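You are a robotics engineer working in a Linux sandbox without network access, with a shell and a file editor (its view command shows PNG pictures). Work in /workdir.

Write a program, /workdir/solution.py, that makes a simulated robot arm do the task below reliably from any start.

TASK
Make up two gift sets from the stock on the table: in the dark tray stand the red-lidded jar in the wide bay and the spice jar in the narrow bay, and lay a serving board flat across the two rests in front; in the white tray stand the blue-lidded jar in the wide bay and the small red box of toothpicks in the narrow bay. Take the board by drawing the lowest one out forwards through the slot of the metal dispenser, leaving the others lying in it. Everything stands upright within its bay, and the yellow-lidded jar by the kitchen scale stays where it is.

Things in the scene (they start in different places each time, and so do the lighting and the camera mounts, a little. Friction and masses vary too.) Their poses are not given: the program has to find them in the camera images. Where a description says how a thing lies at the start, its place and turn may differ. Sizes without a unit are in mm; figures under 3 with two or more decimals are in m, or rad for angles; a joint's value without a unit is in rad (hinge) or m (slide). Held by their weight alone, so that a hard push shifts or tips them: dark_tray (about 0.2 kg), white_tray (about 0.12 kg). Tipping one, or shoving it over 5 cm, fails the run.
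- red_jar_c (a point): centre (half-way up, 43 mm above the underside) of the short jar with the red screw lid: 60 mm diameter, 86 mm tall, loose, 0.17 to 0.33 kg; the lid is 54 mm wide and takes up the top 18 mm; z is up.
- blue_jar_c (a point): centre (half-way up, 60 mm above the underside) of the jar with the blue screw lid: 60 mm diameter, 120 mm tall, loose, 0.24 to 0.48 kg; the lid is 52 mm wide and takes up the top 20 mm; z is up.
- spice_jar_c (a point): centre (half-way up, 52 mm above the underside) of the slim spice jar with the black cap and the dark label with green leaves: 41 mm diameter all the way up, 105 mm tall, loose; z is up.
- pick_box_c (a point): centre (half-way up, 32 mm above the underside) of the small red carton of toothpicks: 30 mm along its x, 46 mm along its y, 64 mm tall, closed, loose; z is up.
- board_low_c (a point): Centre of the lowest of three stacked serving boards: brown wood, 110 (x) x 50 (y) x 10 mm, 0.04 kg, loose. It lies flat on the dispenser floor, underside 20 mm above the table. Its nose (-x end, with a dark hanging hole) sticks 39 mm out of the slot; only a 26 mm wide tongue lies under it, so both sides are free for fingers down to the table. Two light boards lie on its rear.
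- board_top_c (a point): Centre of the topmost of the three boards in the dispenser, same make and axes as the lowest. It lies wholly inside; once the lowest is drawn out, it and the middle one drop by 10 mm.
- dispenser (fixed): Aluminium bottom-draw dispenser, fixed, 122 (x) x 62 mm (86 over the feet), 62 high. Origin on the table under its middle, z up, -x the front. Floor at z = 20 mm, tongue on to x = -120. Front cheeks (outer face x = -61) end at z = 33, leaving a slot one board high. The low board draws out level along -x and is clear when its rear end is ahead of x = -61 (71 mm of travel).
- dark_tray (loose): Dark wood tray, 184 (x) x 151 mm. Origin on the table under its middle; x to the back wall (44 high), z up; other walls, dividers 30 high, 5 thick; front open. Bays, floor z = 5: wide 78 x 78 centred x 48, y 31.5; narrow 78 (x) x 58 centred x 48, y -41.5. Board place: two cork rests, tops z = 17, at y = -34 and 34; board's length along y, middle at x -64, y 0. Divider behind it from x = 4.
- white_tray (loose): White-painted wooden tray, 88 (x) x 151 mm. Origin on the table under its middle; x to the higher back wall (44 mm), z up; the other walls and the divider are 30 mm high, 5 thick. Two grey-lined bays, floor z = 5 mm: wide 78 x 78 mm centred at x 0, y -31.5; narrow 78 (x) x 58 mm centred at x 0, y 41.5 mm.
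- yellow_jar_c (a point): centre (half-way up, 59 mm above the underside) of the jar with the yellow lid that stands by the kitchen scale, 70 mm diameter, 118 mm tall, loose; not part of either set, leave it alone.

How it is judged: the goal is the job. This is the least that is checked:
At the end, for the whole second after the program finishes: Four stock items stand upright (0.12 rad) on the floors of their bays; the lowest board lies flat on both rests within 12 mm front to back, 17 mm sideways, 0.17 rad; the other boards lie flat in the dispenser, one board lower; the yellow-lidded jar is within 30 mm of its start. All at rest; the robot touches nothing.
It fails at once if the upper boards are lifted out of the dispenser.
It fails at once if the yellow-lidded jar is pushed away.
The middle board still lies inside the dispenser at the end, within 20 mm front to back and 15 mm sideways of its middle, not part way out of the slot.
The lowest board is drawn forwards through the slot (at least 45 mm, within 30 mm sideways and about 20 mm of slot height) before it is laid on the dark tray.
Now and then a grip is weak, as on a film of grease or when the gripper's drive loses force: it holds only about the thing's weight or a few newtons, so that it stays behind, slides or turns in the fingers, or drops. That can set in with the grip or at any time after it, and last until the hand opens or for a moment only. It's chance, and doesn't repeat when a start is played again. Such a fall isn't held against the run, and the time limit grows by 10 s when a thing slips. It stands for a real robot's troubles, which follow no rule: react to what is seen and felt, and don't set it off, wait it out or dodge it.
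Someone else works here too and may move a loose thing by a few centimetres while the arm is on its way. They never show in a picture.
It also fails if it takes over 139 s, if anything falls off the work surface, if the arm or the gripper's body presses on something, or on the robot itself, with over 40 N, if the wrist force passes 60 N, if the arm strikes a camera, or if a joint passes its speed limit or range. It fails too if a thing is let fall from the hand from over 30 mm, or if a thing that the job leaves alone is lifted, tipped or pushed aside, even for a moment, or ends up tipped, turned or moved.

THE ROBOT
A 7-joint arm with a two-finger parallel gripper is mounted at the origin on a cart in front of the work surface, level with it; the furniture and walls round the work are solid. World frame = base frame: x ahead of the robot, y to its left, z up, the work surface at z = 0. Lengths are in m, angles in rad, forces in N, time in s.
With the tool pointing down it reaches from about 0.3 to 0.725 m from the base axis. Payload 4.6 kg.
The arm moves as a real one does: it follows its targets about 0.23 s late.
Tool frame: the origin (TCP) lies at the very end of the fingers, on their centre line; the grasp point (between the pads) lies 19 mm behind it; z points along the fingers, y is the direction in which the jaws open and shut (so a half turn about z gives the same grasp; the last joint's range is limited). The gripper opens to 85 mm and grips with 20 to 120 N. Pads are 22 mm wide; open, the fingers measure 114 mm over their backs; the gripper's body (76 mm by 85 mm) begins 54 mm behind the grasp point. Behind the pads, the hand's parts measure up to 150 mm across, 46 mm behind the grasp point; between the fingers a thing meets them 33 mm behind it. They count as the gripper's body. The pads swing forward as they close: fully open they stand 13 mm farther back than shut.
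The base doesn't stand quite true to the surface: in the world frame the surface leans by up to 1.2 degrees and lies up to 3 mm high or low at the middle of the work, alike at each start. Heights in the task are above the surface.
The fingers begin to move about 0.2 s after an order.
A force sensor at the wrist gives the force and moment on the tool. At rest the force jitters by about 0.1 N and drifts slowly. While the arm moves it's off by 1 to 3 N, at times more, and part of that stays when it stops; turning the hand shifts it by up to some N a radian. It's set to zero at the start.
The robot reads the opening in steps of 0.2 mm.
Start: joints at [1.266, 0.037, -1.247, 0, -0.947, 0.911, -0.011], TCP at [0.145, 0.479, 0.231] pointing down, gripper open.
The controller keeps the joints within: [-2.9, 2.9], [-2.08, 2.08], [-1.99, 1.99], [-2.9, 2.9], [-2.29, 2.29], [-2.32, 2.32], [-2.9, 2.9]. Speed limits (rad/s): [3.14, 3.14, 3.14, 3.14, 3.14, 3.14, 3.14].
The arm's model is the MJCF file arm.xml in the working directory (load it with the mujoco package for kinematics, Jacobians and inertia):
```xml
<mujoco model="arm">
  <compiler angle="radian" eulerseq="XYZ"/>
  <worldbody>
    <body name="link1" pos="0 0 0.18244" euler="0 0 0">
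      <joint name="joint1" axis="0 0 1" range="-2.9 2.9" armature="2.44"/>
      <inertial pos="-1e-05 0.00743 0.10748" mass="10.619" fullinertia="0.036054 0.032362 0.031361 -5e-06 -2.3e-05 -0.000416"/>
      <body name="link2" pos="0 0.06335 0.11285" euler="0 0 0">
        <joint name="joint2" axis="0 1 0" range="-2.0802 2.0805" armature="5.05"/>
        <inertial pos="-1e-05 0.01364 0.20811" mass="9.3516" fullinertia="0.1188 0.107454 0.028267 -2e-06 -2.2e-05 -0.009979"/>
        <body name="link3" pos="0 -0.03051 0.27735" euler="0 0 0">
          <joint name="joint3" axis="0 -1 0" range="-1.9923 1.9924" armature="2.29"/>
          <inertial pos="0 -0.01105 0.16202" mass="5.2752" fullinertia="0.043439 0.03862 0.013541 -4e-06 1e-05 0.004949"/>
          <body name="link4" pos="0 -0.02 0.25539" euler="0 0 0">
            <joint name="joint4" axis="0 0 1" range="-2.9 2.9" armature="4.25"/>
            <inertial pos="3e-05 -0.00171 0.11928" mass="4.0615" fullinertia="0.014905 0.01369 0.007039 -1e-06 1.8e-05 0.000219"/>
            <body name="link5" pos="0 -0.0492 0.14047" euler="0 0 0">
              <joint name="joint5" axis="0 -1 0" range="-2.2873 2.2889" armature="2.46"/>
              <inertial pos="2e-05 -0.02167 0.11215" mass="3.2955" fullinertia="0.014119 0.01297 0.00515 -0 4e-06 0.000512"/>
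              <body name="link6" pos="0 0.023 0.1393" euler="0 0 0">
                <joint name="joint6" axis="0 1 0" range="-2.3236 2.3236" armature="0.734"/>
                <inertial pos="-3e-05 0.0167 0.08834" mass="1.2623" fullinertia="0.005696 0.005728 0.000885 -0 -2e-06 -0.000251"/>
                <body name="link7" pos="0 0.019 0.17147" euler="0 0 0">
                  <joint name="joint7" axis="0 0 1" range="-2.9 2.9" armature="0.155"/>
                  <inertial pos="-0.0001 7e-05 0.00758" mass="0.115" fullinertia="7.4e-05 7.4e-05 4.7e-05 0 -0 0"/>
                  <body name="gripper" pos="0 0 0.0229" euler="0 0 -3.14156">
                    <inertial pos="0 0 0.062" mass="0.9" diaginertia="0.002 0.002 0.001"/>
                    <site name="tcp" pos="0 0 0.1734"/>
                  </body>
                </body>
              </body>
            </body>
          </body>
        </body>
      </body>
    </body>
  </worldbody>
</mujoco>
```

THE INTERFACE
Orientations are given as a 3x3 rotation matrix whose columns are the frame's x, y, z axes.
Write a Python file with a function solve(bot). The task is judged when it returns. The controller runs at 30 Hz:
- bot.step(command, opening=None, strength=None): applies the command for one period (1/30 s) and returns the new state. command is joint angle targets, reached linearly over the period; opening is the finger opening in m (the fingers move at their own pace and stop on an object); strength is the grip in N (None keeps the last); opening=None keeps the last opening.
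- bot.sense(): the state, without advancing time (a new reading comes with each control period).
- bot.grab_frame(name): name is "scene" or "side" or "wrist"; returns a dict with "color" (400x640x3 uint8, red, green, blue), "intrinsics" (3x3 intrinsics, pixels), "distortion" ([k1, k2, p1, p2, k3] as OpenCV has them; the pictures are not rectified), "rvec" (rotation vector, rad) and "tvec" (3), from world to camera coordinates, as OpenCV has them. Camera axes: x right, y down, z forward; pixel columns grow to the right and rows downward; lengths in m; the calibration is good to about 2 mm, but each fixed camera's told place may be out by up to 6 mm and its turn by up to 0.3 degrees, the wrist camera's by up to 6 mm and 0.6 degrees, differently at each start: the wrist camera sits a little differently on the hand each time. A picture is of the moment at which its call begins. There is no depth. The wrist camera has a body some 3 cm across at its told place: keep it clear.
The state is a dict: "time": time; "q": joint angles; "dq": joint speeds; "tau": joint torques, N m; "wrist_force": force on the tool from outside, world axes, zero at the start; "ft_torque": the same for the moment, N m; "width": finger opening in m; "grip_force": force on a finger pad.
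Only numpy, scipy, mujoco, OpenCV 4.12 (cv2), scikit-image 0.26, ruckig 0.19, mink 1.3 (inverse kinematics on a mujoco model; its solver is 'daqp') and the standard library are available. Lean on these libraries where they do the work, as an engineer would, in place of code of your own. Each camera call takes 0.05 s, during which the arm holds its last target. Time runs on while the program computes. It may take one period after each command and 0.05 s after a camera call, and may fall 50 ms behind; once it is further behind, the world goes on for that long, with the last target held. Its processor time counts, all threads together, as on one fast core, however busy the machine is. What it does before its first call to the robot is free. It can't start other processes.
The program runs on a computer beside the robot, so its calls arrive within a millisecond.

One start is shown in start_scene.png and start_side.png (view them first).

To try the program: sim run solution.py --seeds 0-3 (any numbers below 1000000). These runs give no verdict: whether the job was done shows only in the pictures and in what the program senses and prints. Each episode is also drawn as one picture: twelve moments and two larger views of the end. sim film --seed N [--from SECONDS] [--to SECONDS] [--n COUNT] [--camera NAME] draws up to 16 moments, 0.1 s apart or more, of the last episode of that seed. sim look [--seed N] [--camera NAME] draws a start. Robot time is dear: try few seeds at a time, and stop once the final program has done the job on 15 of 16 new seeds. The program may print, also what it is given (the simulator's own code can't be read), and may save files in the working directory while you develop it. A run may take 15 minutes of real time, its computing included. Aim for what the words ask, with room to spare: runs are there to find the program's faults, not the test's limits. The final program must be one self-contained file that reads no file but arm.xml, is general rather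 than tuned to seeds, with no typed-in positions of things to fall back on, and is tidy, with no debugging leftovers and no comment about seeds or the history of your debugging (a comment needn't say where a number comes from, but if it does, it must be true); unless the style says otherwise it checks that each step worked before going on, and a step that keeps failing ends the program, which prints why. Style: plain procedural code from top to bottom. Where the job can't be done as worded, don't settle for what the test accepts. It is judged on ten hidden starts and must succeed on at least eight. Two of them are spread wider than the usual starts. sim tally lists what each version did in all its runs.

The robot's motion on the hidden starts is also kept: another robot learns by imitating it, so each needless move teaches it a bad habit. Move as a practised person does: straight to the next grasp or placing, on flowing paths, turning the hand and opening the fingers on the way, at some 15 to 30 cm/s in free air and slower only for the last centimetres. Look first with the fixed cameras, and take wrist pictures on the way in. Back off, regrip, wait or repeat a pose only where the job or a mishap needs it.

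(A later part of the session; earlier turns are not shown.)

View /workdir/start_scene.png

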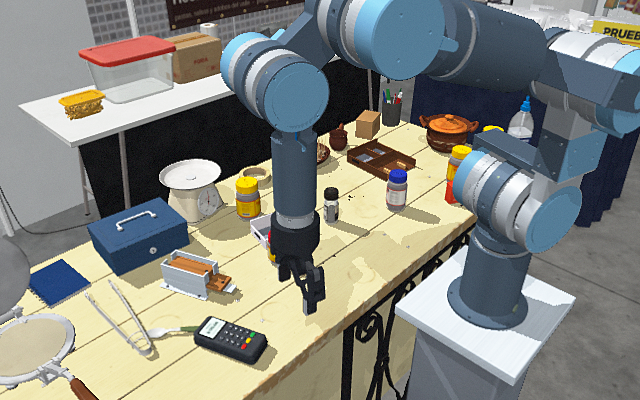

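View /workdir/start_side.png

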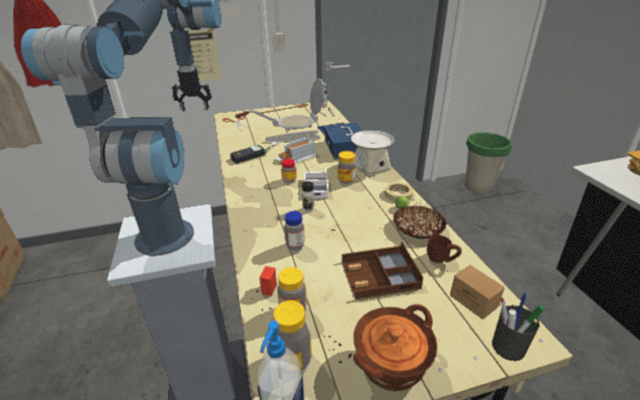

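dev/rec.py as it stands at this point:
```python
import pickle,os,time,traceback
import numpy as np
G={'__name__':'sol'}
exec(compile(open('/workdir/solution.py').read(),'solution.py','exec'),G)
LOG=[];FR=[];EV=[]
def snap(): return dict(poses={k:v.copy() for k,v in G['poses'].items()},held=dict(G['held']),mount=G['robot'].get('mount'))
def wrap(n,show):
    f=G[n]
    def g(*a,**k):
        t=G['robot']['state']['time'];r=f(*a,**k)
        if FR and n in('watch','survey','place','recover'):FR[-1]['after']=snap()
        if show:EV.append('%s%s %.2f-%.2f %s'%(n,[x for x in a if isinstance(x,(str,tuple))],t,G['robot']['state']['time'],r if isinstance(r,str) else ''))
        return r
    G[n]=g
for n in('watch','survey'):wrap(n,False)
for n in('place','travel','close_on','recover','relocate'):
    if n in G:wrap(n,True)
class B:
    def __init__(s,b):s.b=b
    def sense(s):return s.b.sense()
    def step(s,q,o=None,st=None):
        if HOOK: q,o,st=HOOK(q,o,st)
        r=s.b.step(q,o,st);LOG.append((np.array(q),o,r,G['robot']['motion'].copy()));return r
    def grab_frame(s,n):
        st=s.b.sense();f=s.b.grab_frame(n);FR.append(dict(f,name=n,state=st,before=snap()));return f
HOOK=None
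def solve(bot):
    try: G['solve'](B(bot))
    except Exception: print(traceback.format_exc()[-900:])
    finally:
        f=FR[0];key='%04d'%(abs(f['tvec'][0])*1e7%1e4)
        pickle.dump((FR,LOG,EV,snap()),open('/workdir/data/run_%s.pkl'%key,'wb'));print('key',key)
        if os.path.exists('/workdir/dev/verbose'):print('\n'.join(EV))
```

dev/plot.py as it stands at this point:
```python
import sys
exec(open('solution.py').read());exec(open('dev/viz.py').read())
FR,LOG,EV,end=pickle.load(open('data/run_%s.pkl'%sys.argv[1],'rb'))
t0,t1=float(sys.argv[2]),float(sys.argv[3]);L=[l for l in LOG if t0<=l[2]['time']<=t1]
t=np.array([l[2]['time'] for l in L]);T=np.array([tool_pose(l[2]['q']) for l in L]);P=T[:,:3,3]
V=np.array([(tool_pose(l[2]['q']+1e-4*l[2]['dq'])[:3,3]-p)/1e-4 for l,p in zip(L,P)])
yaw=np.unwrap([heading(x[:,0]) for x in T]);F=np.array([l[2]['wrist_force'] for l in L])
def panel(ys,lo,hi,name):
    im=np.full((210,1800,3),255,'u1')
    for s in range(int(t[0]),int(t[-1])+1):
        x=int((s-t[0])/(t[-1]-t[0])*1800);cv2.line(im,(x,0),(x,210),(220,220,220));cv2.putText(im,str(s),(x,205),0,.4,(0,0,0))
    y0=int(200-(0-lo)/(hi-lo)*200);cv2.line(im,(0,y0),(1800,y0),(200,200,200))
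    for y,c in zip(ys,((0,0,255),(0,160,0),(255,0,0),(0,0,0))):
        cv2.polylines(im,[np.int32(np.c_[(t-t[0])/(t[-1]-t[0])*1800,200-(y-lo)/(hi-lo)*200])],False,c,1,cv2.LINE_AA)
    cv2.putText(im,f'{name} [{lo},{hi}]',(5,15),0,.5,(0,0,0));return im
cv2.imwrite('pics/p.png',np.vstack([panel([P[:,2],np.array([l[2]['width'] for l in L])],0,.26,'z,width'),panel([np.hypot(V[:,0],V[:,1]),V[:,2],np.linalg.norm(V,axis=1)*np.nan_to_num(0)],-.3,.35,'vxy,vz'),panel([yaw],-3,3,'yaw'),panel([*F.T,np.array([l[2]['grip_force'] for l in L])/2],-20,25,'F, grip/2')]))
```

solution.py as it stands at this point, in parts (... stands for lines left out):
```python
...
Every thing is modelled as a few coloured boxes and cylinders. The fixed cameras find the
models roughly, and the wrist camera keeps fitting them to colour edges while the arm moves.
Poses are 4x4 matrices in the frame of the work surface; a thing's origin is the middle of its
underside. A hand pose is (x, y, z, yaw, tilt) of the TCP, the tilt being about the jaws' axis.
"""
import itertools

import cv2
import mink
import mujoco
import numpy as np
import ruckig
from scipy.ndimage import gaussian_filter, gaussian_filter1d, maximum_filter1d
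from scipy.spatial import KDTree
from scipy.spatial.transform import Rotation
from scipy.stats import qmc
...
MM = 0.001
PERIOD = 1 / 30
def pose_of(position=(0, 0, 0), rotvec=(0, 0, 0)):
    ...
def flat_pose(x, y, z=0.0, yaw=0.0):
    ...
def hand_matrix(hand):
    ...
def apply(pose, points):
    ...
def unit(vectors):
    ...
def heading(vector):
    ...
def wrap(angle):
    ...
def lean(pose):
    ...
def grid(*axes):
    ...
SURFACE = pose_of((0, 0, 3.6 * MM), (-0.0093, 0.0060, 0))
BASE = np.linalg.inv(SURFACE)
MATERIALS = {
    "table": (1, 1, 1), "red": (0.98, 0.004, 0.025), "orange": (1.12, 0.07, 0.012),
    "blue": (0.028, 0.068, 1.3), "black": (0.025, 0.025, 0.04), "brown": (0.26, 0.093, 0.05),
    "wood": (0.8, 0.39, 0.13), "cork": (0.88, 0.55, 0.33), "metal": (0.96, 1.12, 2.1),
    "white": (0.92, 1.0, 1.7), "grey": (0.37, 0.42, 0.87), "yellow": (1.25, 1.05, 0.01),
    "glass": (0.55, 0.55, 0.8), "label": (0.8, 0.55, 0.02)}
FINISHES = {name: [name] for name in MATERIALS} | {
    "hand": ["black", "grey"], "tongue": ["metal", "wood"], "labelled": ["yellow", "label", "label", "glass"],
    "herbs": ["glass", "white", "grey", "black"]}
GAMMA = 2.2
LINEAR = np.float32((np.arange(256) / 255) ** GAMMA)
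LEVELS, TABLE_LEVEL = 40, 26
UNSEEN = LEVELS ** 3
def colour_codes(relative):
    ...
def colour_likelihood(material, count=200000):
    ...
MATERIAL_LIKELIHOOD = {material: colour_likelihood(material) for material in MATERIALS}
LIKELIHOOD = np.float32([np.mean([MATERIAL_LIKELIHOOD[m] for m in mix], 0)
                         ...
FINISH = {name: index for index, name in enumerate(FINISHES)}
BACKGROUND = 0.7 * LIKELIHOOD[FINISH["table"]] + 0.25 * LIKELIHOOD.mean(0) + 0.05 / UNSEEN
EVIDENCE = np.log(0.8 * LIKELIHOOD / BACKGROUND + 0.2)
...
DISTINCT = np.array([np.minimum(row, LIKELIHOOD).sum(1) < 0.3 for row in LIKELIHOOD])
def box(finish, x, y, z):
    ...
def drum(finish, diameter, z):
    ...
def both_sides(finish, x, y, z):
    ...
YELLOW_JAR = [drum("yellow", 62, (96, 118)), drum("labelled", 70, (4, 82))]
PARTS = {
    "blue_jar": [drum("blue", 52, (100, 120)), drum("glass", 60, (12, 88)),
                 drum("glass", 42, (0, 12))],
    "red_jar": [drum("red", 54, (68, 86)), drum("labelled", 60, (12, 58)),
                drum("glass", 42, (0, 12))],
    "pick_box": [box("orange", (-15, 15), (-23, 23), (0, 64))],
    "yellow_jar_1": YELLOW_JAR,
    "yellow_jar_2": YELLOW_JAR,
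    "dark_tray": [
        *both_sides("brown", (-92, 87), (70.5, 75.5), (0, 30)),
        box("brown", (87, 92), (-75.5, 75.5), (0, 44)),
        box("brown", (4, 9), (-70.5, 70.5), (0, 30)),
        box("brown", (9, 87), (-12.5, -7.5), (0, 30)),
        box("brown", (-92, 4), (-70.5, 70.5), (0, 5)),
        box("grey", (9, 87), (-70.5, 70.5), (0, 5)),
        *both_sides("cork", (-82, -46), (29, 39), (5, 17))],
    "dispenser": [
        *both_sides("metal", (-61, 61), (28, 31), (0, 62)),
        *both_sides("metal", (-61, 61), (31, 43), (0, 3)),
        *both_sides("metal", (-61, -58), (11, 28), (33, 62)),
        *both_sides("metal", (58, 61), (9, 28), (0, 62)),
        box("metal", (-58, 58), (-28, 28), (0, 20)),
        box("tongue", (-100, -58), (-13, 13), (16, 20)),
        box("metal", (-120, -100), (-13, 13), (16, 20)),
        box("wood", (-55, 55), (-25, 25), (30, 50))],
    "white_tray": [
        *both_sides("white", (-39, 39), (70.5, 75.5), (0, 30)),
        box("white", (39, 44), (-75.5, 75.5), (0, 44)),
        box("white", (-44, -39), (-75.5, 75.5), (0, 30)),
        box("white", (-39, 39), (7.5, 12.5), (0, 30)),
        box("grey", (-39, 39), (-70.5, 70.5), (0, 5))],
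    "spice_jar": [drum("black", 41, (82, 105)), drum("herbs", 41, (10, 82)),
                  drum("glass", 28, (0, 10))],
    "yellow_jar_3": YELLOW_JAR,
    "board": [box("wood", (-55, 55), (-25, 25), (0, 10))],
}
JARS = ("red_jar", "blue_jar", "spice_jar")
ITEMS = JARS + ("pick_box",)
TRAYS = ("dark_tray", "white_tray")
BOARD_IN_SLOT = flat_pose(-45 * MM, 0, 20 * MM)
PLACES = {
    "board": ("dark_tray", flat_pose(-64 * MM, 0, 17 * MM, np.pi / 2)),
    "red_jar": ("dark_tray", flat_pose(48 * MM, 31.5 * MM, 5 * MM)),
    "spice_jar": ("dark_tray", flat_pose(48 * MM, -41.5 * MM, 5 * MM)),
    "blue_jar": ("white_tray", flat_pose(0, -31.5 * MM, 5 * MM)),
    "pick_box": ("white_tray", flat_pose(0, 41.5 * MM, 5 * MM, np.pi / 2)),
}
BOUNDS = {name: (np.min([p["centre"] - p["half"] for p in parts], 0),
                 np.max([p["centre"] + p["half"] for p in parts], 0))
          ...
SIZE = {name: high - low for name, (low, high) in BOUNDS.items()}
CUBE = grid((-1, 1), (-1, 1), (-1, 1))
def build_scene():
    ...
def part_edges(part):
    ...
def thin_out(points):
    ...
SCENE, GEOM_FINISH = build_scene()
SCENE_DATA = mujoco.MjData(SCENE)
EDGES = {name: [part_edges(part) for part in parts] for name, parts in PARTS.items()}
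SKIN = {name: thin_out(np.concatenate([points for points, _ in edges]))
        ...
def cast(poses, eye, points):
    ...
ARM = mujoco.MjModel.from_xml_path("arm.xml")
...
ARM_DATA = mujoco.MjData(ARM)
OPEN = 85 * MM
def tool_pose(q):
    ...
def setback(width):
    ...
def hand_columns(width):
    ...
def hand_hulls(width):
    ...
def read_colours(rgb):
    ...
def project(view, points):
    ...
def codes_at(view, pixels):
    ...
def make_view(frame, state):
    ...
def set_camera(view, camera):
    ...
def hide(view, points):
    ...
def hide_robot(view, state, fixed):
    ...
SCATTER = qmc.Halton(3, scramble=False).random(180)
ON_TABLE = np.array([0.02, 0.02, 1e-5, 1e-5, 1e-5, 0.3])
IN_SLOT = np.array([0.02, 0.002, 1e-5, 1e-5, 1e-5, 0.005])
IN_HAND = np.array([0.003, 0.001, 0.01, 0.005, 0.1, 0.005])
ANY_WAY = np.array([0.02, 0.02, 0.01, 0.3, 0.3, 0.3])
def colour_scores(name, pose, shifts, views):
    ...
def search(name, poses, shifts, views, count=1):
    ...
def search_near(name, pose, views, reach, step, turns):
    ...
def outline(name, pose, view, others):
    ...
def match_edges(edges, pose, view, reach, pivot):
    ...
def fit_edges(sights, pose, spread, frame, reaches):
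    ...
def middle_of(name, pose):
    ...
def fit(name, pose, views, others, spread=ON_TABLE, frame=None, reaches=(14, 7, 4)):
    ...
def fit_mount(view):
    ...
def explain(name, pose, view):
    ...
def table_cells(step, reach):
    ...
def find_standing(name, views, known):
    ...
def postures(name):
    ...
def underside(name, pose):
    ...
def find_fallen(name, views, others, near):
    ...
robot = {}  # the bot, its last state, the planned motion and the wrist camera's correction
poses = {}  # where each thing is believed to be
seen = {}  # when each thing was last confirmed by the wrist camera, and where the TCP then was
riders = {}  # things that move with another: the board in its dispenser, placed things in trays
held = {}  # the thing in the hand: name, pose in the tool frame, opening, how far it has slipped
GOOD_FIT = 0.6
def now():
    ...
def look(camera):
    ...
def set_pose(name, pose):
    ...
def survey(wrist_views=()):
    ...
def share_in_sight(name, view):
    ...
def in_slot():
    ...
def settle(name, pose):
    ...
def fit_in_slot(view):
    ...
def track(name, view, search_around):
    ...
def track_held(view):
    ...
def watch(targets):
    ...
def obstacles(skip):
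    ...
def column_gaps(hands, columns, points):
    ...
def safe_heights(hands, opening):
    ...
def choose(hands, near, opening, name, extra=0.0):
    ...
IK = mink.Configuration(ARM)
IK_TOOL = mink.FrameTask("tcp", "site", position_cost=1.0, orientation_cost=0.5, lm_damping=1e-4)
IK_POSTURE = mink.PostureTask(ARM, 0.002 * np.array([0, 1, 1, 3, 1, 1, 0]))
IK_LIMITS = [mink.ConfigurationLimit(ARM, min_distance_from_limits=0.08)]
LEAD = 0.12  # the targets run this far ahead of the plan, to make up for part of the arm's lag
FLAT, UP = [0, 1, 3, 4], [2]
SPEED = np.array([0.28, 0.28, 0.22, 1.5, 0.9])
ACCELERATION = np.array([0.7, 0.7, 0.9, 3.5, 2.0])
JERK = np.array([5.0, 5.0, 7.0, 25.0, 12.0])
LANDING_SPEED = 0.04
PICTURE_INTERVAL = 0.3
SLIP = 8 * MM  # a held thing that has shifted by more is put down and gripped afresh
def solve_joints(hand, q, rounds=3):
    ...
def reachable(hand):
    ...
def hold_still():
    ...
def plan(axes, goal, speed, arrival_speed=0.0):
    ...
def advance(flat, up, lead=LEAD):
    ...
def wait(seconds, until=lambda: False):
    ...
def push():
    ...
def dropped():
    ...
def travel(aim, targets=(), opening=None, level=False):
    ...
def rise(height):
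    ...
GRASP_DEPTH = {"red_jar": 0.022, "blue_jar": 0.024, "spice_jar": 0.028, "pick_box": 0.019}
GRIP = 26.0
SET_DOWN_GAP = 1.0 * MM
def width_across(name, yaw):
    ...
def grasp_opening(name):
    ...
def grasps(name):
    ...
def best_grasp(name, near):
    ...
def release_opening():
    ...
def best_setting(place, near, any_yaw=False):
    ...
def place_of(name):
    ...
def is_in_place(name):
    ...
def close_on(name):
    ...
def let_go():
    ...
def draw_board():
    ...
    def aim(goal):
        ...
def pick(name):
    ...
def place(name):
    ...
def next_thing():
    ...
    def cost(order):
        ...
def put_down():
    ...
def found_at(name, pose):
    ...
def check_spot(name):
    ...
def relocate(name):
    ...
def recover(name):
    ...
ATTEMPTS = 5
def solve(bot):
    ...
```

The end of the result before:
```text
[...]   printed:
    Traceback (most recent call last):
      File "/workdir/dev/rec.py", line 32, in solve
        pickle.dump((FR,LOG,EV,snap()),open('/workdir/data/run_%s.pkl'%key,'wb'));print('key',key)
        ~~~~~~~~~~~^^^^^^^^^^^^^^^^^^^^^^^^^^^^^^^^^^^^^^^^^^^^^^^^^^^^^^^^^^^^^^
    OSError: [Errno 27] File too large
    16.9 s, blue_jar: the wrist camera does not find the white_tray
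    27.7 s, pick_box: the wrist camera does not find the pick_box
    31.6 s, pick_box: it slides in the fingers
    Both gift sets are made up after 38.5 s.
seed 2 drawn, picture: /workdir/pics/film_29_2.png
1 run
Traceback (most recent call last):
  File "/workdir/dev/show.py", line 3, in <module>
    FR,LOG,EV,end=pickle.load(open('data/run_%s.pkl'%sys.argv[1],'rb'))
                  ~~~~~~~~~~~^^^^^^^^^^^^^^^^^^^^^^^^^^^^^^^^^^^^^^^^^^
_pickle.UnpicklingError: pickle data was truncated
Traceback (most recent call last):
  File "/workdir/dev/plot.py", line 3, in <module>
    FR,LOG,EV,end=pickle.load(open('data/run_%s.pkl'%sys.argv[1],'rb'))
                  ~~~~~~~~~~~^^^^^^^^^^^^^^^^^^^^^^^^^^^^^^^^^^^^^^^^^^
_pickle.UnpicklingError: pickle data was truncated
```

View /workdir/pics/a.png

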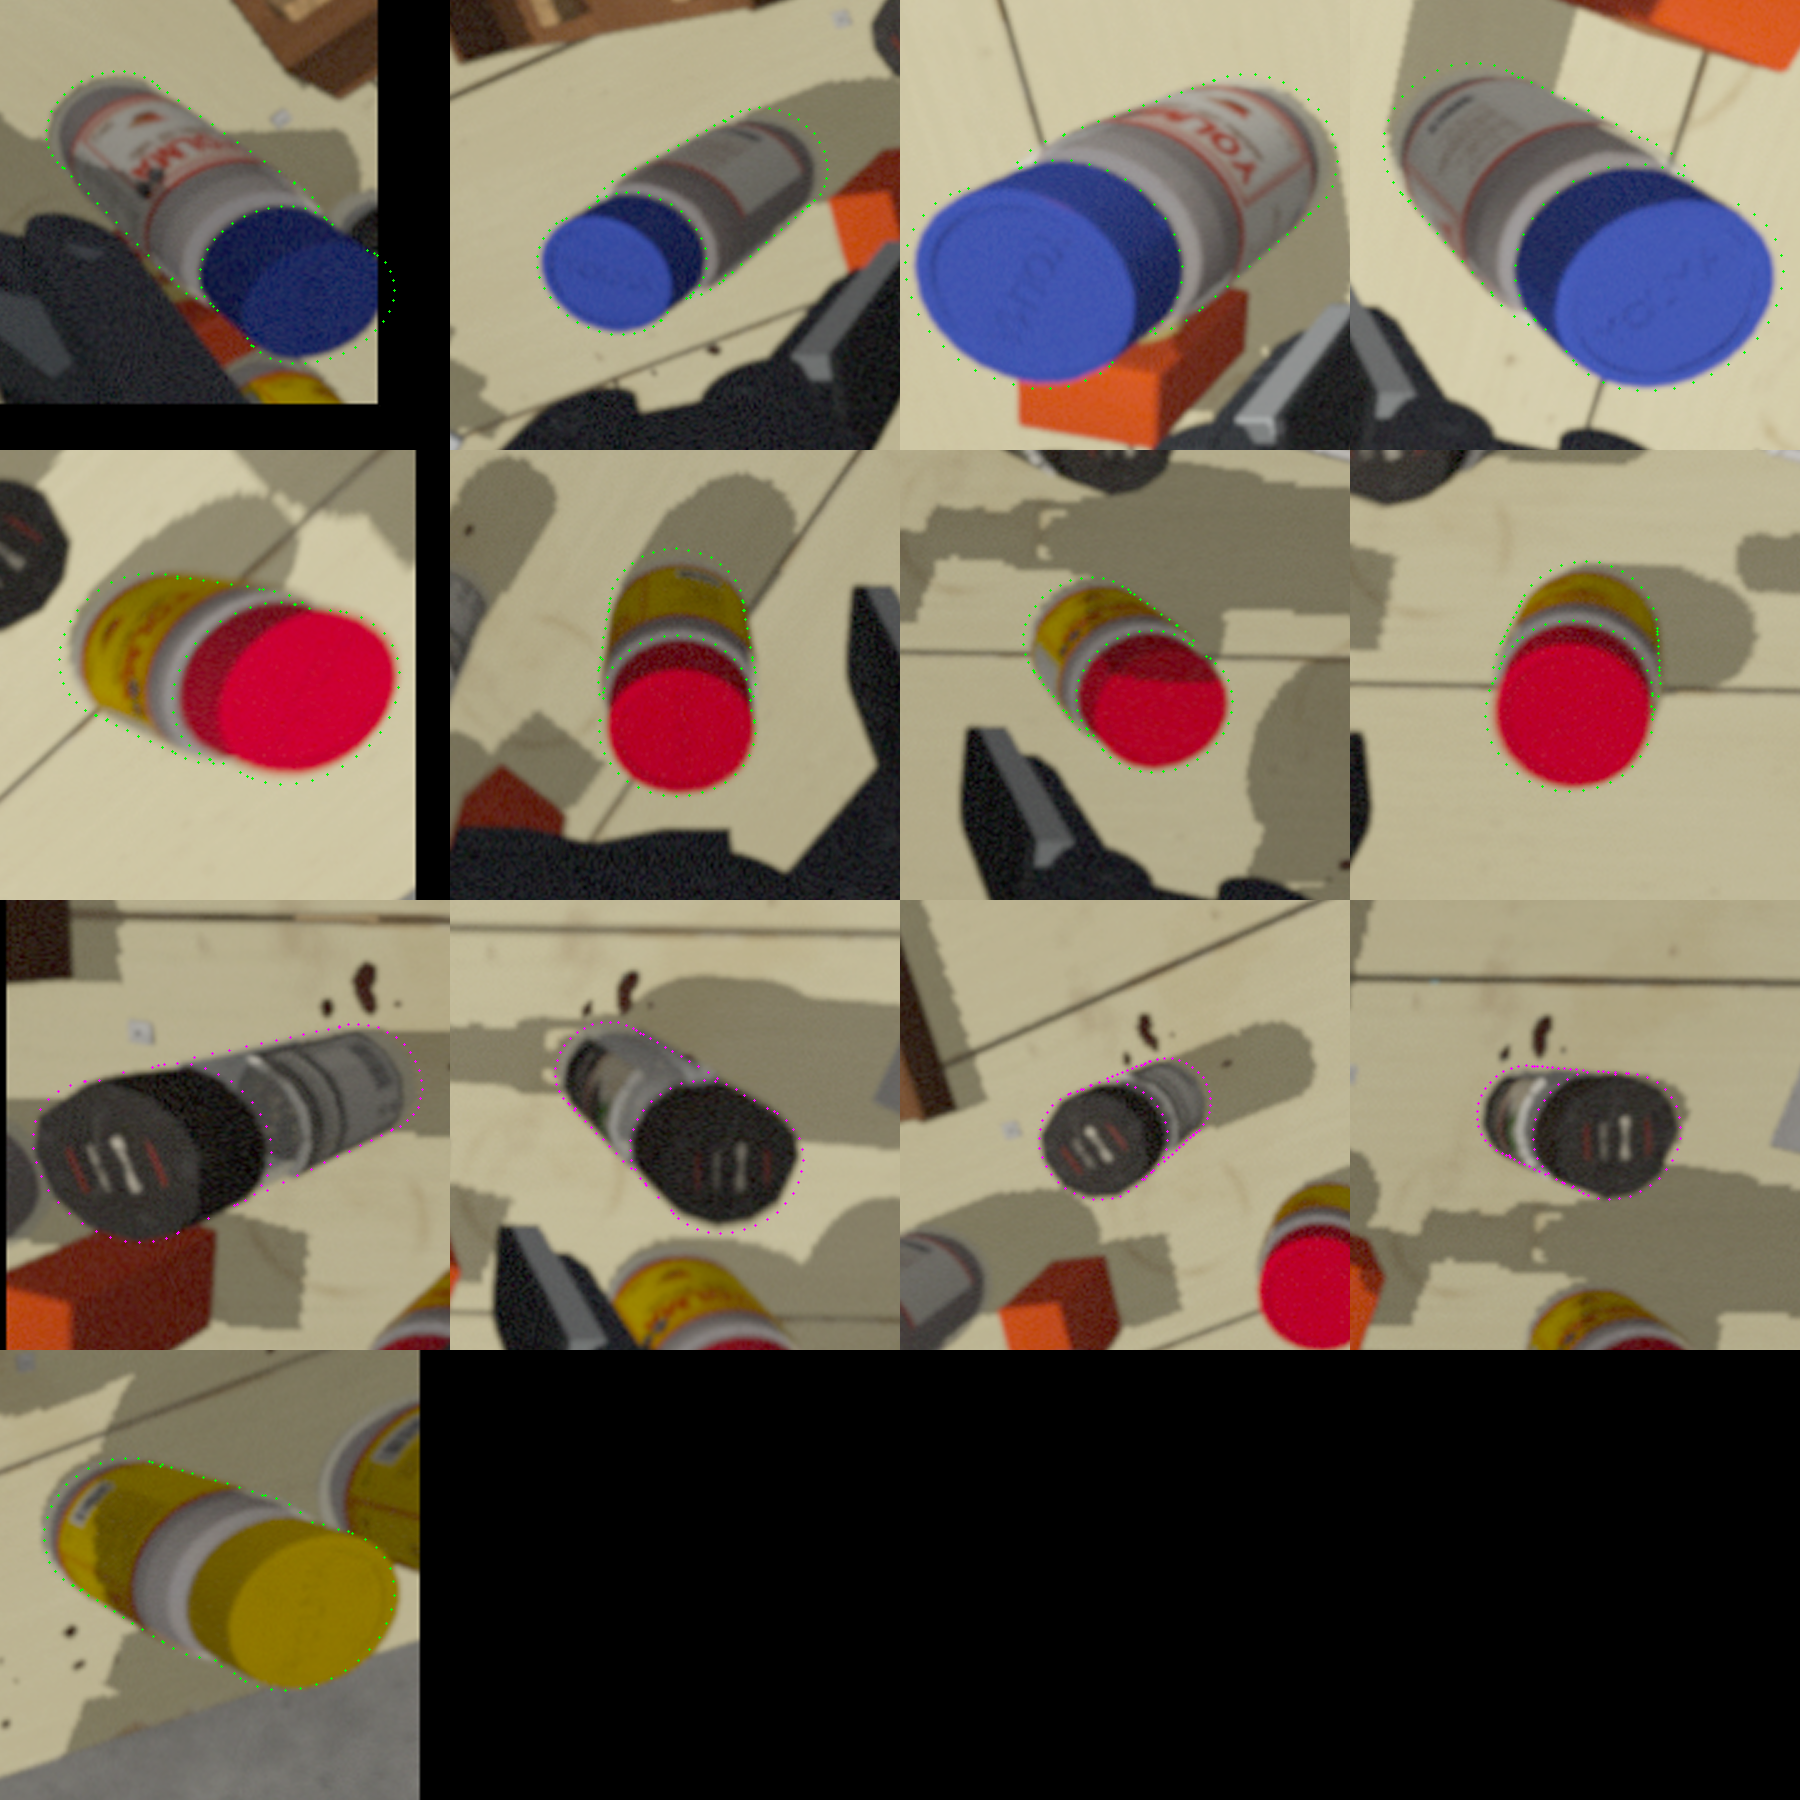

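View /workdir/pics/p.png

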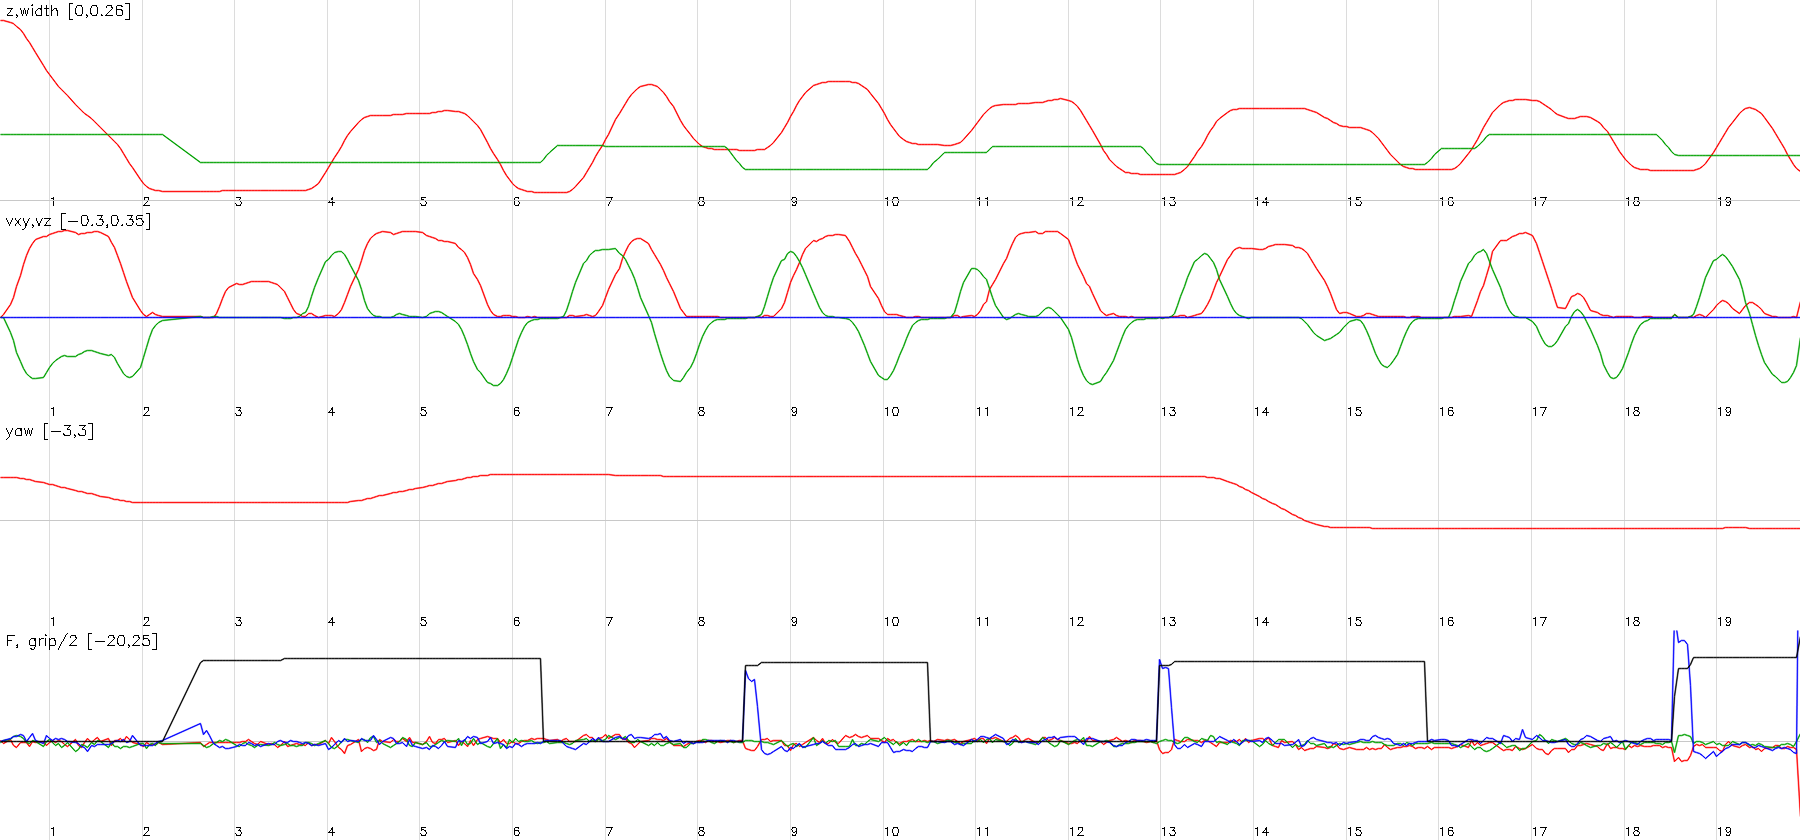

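```bash
cd /workdir; df -h . | tail -1; python - <<'E'
s=open('dev/rec.py').read()
s=s.replace("        pickle.dump(","        import cv2\n        for f in FR:f['color']=cv2.imencode('.jpg',f['color'],[cv2.IMWRITE_JPEG_QUALITY,96,cv2.IMWRITE_JPEG_SAMPLING_FACTOR,cv2.IMWRITE_JPEG_SAMPLING_FACTOR_444])[1]\n        pickle.dump(")
s=s.replace("class B:","""_fit=G['fit']
def fit(name,pose,*a,**k):
    r=_fit(name,pose,*a,**k);FR[-1].setdefault('fits',[]).append((name,pose,*r));return r
G['fit']=fit
class B:""")
open('dev/rec.py','w').write(s)
open('dev/viz.py','a').write('''
def load(key):
    FR,LOG,EV,end=pickle.load(open('data/run_%s.pkl'%key,'rb'))
    for f in FR:f['color']=cv2.imdecode(f['color'],1)
    return FR,LOG,EV,end
def view_of(f,mount):
    v=make_view(f,f['state'])
    if f['name']=='wrist':set_camera(v,v['camera']@mount)
    hide_robot(v,f['state'],f['name']!='wrist');return v
''')
for n in('show','plot'):
    s=open(f'dev/{n}.py').read().replace("pickle.load(open('data/run_%s.pkl'%sys.argv[1],'rb'))","load(sys.argv[1])");open(f'dev/{n}.py','w').write(s)
E
cat > dev/fits.py <<'E'
import sys
exec(open('solution.py').read());exec(open('dev/viz.py').read())
FR,LOG,EV,end=load(sys.argv[1]);t0,t1=map(float,sys.argv[2:4]);names=sys.argv[4:]
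for f in FR:
    if t0<=f['state']['time']<=t1:
        for n,p0,p,su,d in f.get('fits',[]):
            if not names or n in names:print('%.2f'%f['state']['time'],n,xyy(p),'lean %.2f sup %.2f'%(lean(p),su),(d[:3]*1e3).round(1),'moved',((p-p0)[:3,3]*1e3).round(1),'H' if f['before']['held'].get('name')==n else '')
E
sim run dev/rec.py --seeds 2; python dev/plot.py 1308 0 50; python dev/fits.py 1308 12 19 white_tray;python dev/fits.py 1308 23 34 pick_box
```

```text
/dev/vda        252G  2.7G   79G   4% /
seed 2: ran (39.83 s, 0.95 s of it while the program computed)
  peaks (forces smoothed over 0.04 s; joint_speed as a share of its limit): {'wrist_N': 24.75, 'joint_speed': 0.39}; upsets: ['red_jar was moved 19 mm at 7.9 s']
  printed:
    9.1 s, spice_jar: the wrist camera does not find the spice_jar
    15.4 s, pick_box: it slipped out of the fingers
    30.5 s, blue_jar: the wrist camera does not find the white_tray
    33.8 s, blue_jar: the wrist camera does not find the white_tray
    Both gift sets are made up after 38.4 s.
    key 1308
    travel[('dispenser', 'board')] 0.00-2.07 
    close_on['board'] 2.07-2.68 
    travel[] 2.68-3.62 
    travel[('dark_tray',)] 3.62-6.45 
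    place['board'] 3.62-6.72 
    travel[('spice_jar',)] 6.72-9.10 the wrist camera does not find the spice_jar
    recover['spice_jar'] 9.10-9.10 
    travel[('spice_jar',)] 9.10-9.88 
    close_on['spice_jar'] 9.88-10.32 
    travel[('dark_tray',)] 10.32-12.28 
    place['spice_jar'] 10.32-12.55 
    travel[('pick_box',)] 12.55-14.45 
    close_on['pick_box'] 14.45-14.85 
    travel[('white_tray',)] 14.85-15.37 it slipped out of the fingers
    place['pick_box'] 14.85-15.37 it slipped out of the fingers
    recover['pick_box'] 15.37-16.00 
    travel[('pick_box',)] 16.00-16.85 
    close_on['pick_box'] 16.85-17.25 
    travel[('white_tray',)] 17.25-19.70 
    place['pick_box'] 17.25-19.97 
    travel[('red_jar',)] 19.97-21.37 
    close_on['red_jar'] 21.37-21.80 
    travel[('dark_tray',)] 21.80-24.53 
    place['red_jar'] 21.80-24.80 
    travel[('blue_jar',)] 24.80-26.55 
    close_on['blue_jar'] 26.55-27.02 
    travel[('white_tray',)] 27.02-30.47 the wrist camera does not find the white_tray
    place['blue_jar'] 27.02-30.47 the wrist camera does not find the white_tray
    recover['blue_jar'] 30.47-31.05 
    travel[('white_tray',)] 31.05-33.81 the wrist camera does not find the white_tray
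    place['blue_jar'] 31.05-33.81 the wrist camera does not find the white_tray
    recover['blue_jar'] 33.81-34.39 
    travel[('white_tray',)] 34.39-37.42 
    place['blue_jar'] 34.39-37.69 
seed 2 drawn, picture: /workdir/pics/film_30_2.png
1 run
18.60 white_tray [ 510.1 -320.3    0.   -13.7] lean 0.00 sup 0.78 [0.5 0.5 0. ] moved [ -3.3 -13.7   0. ] 
18.95 white_tray [ 510.6 -319.6   -0.   -13.6] lean 0.00 sup 0.76 [0.5 0.3 0. ] moved [ 0.6  0.8 -0. ]
```

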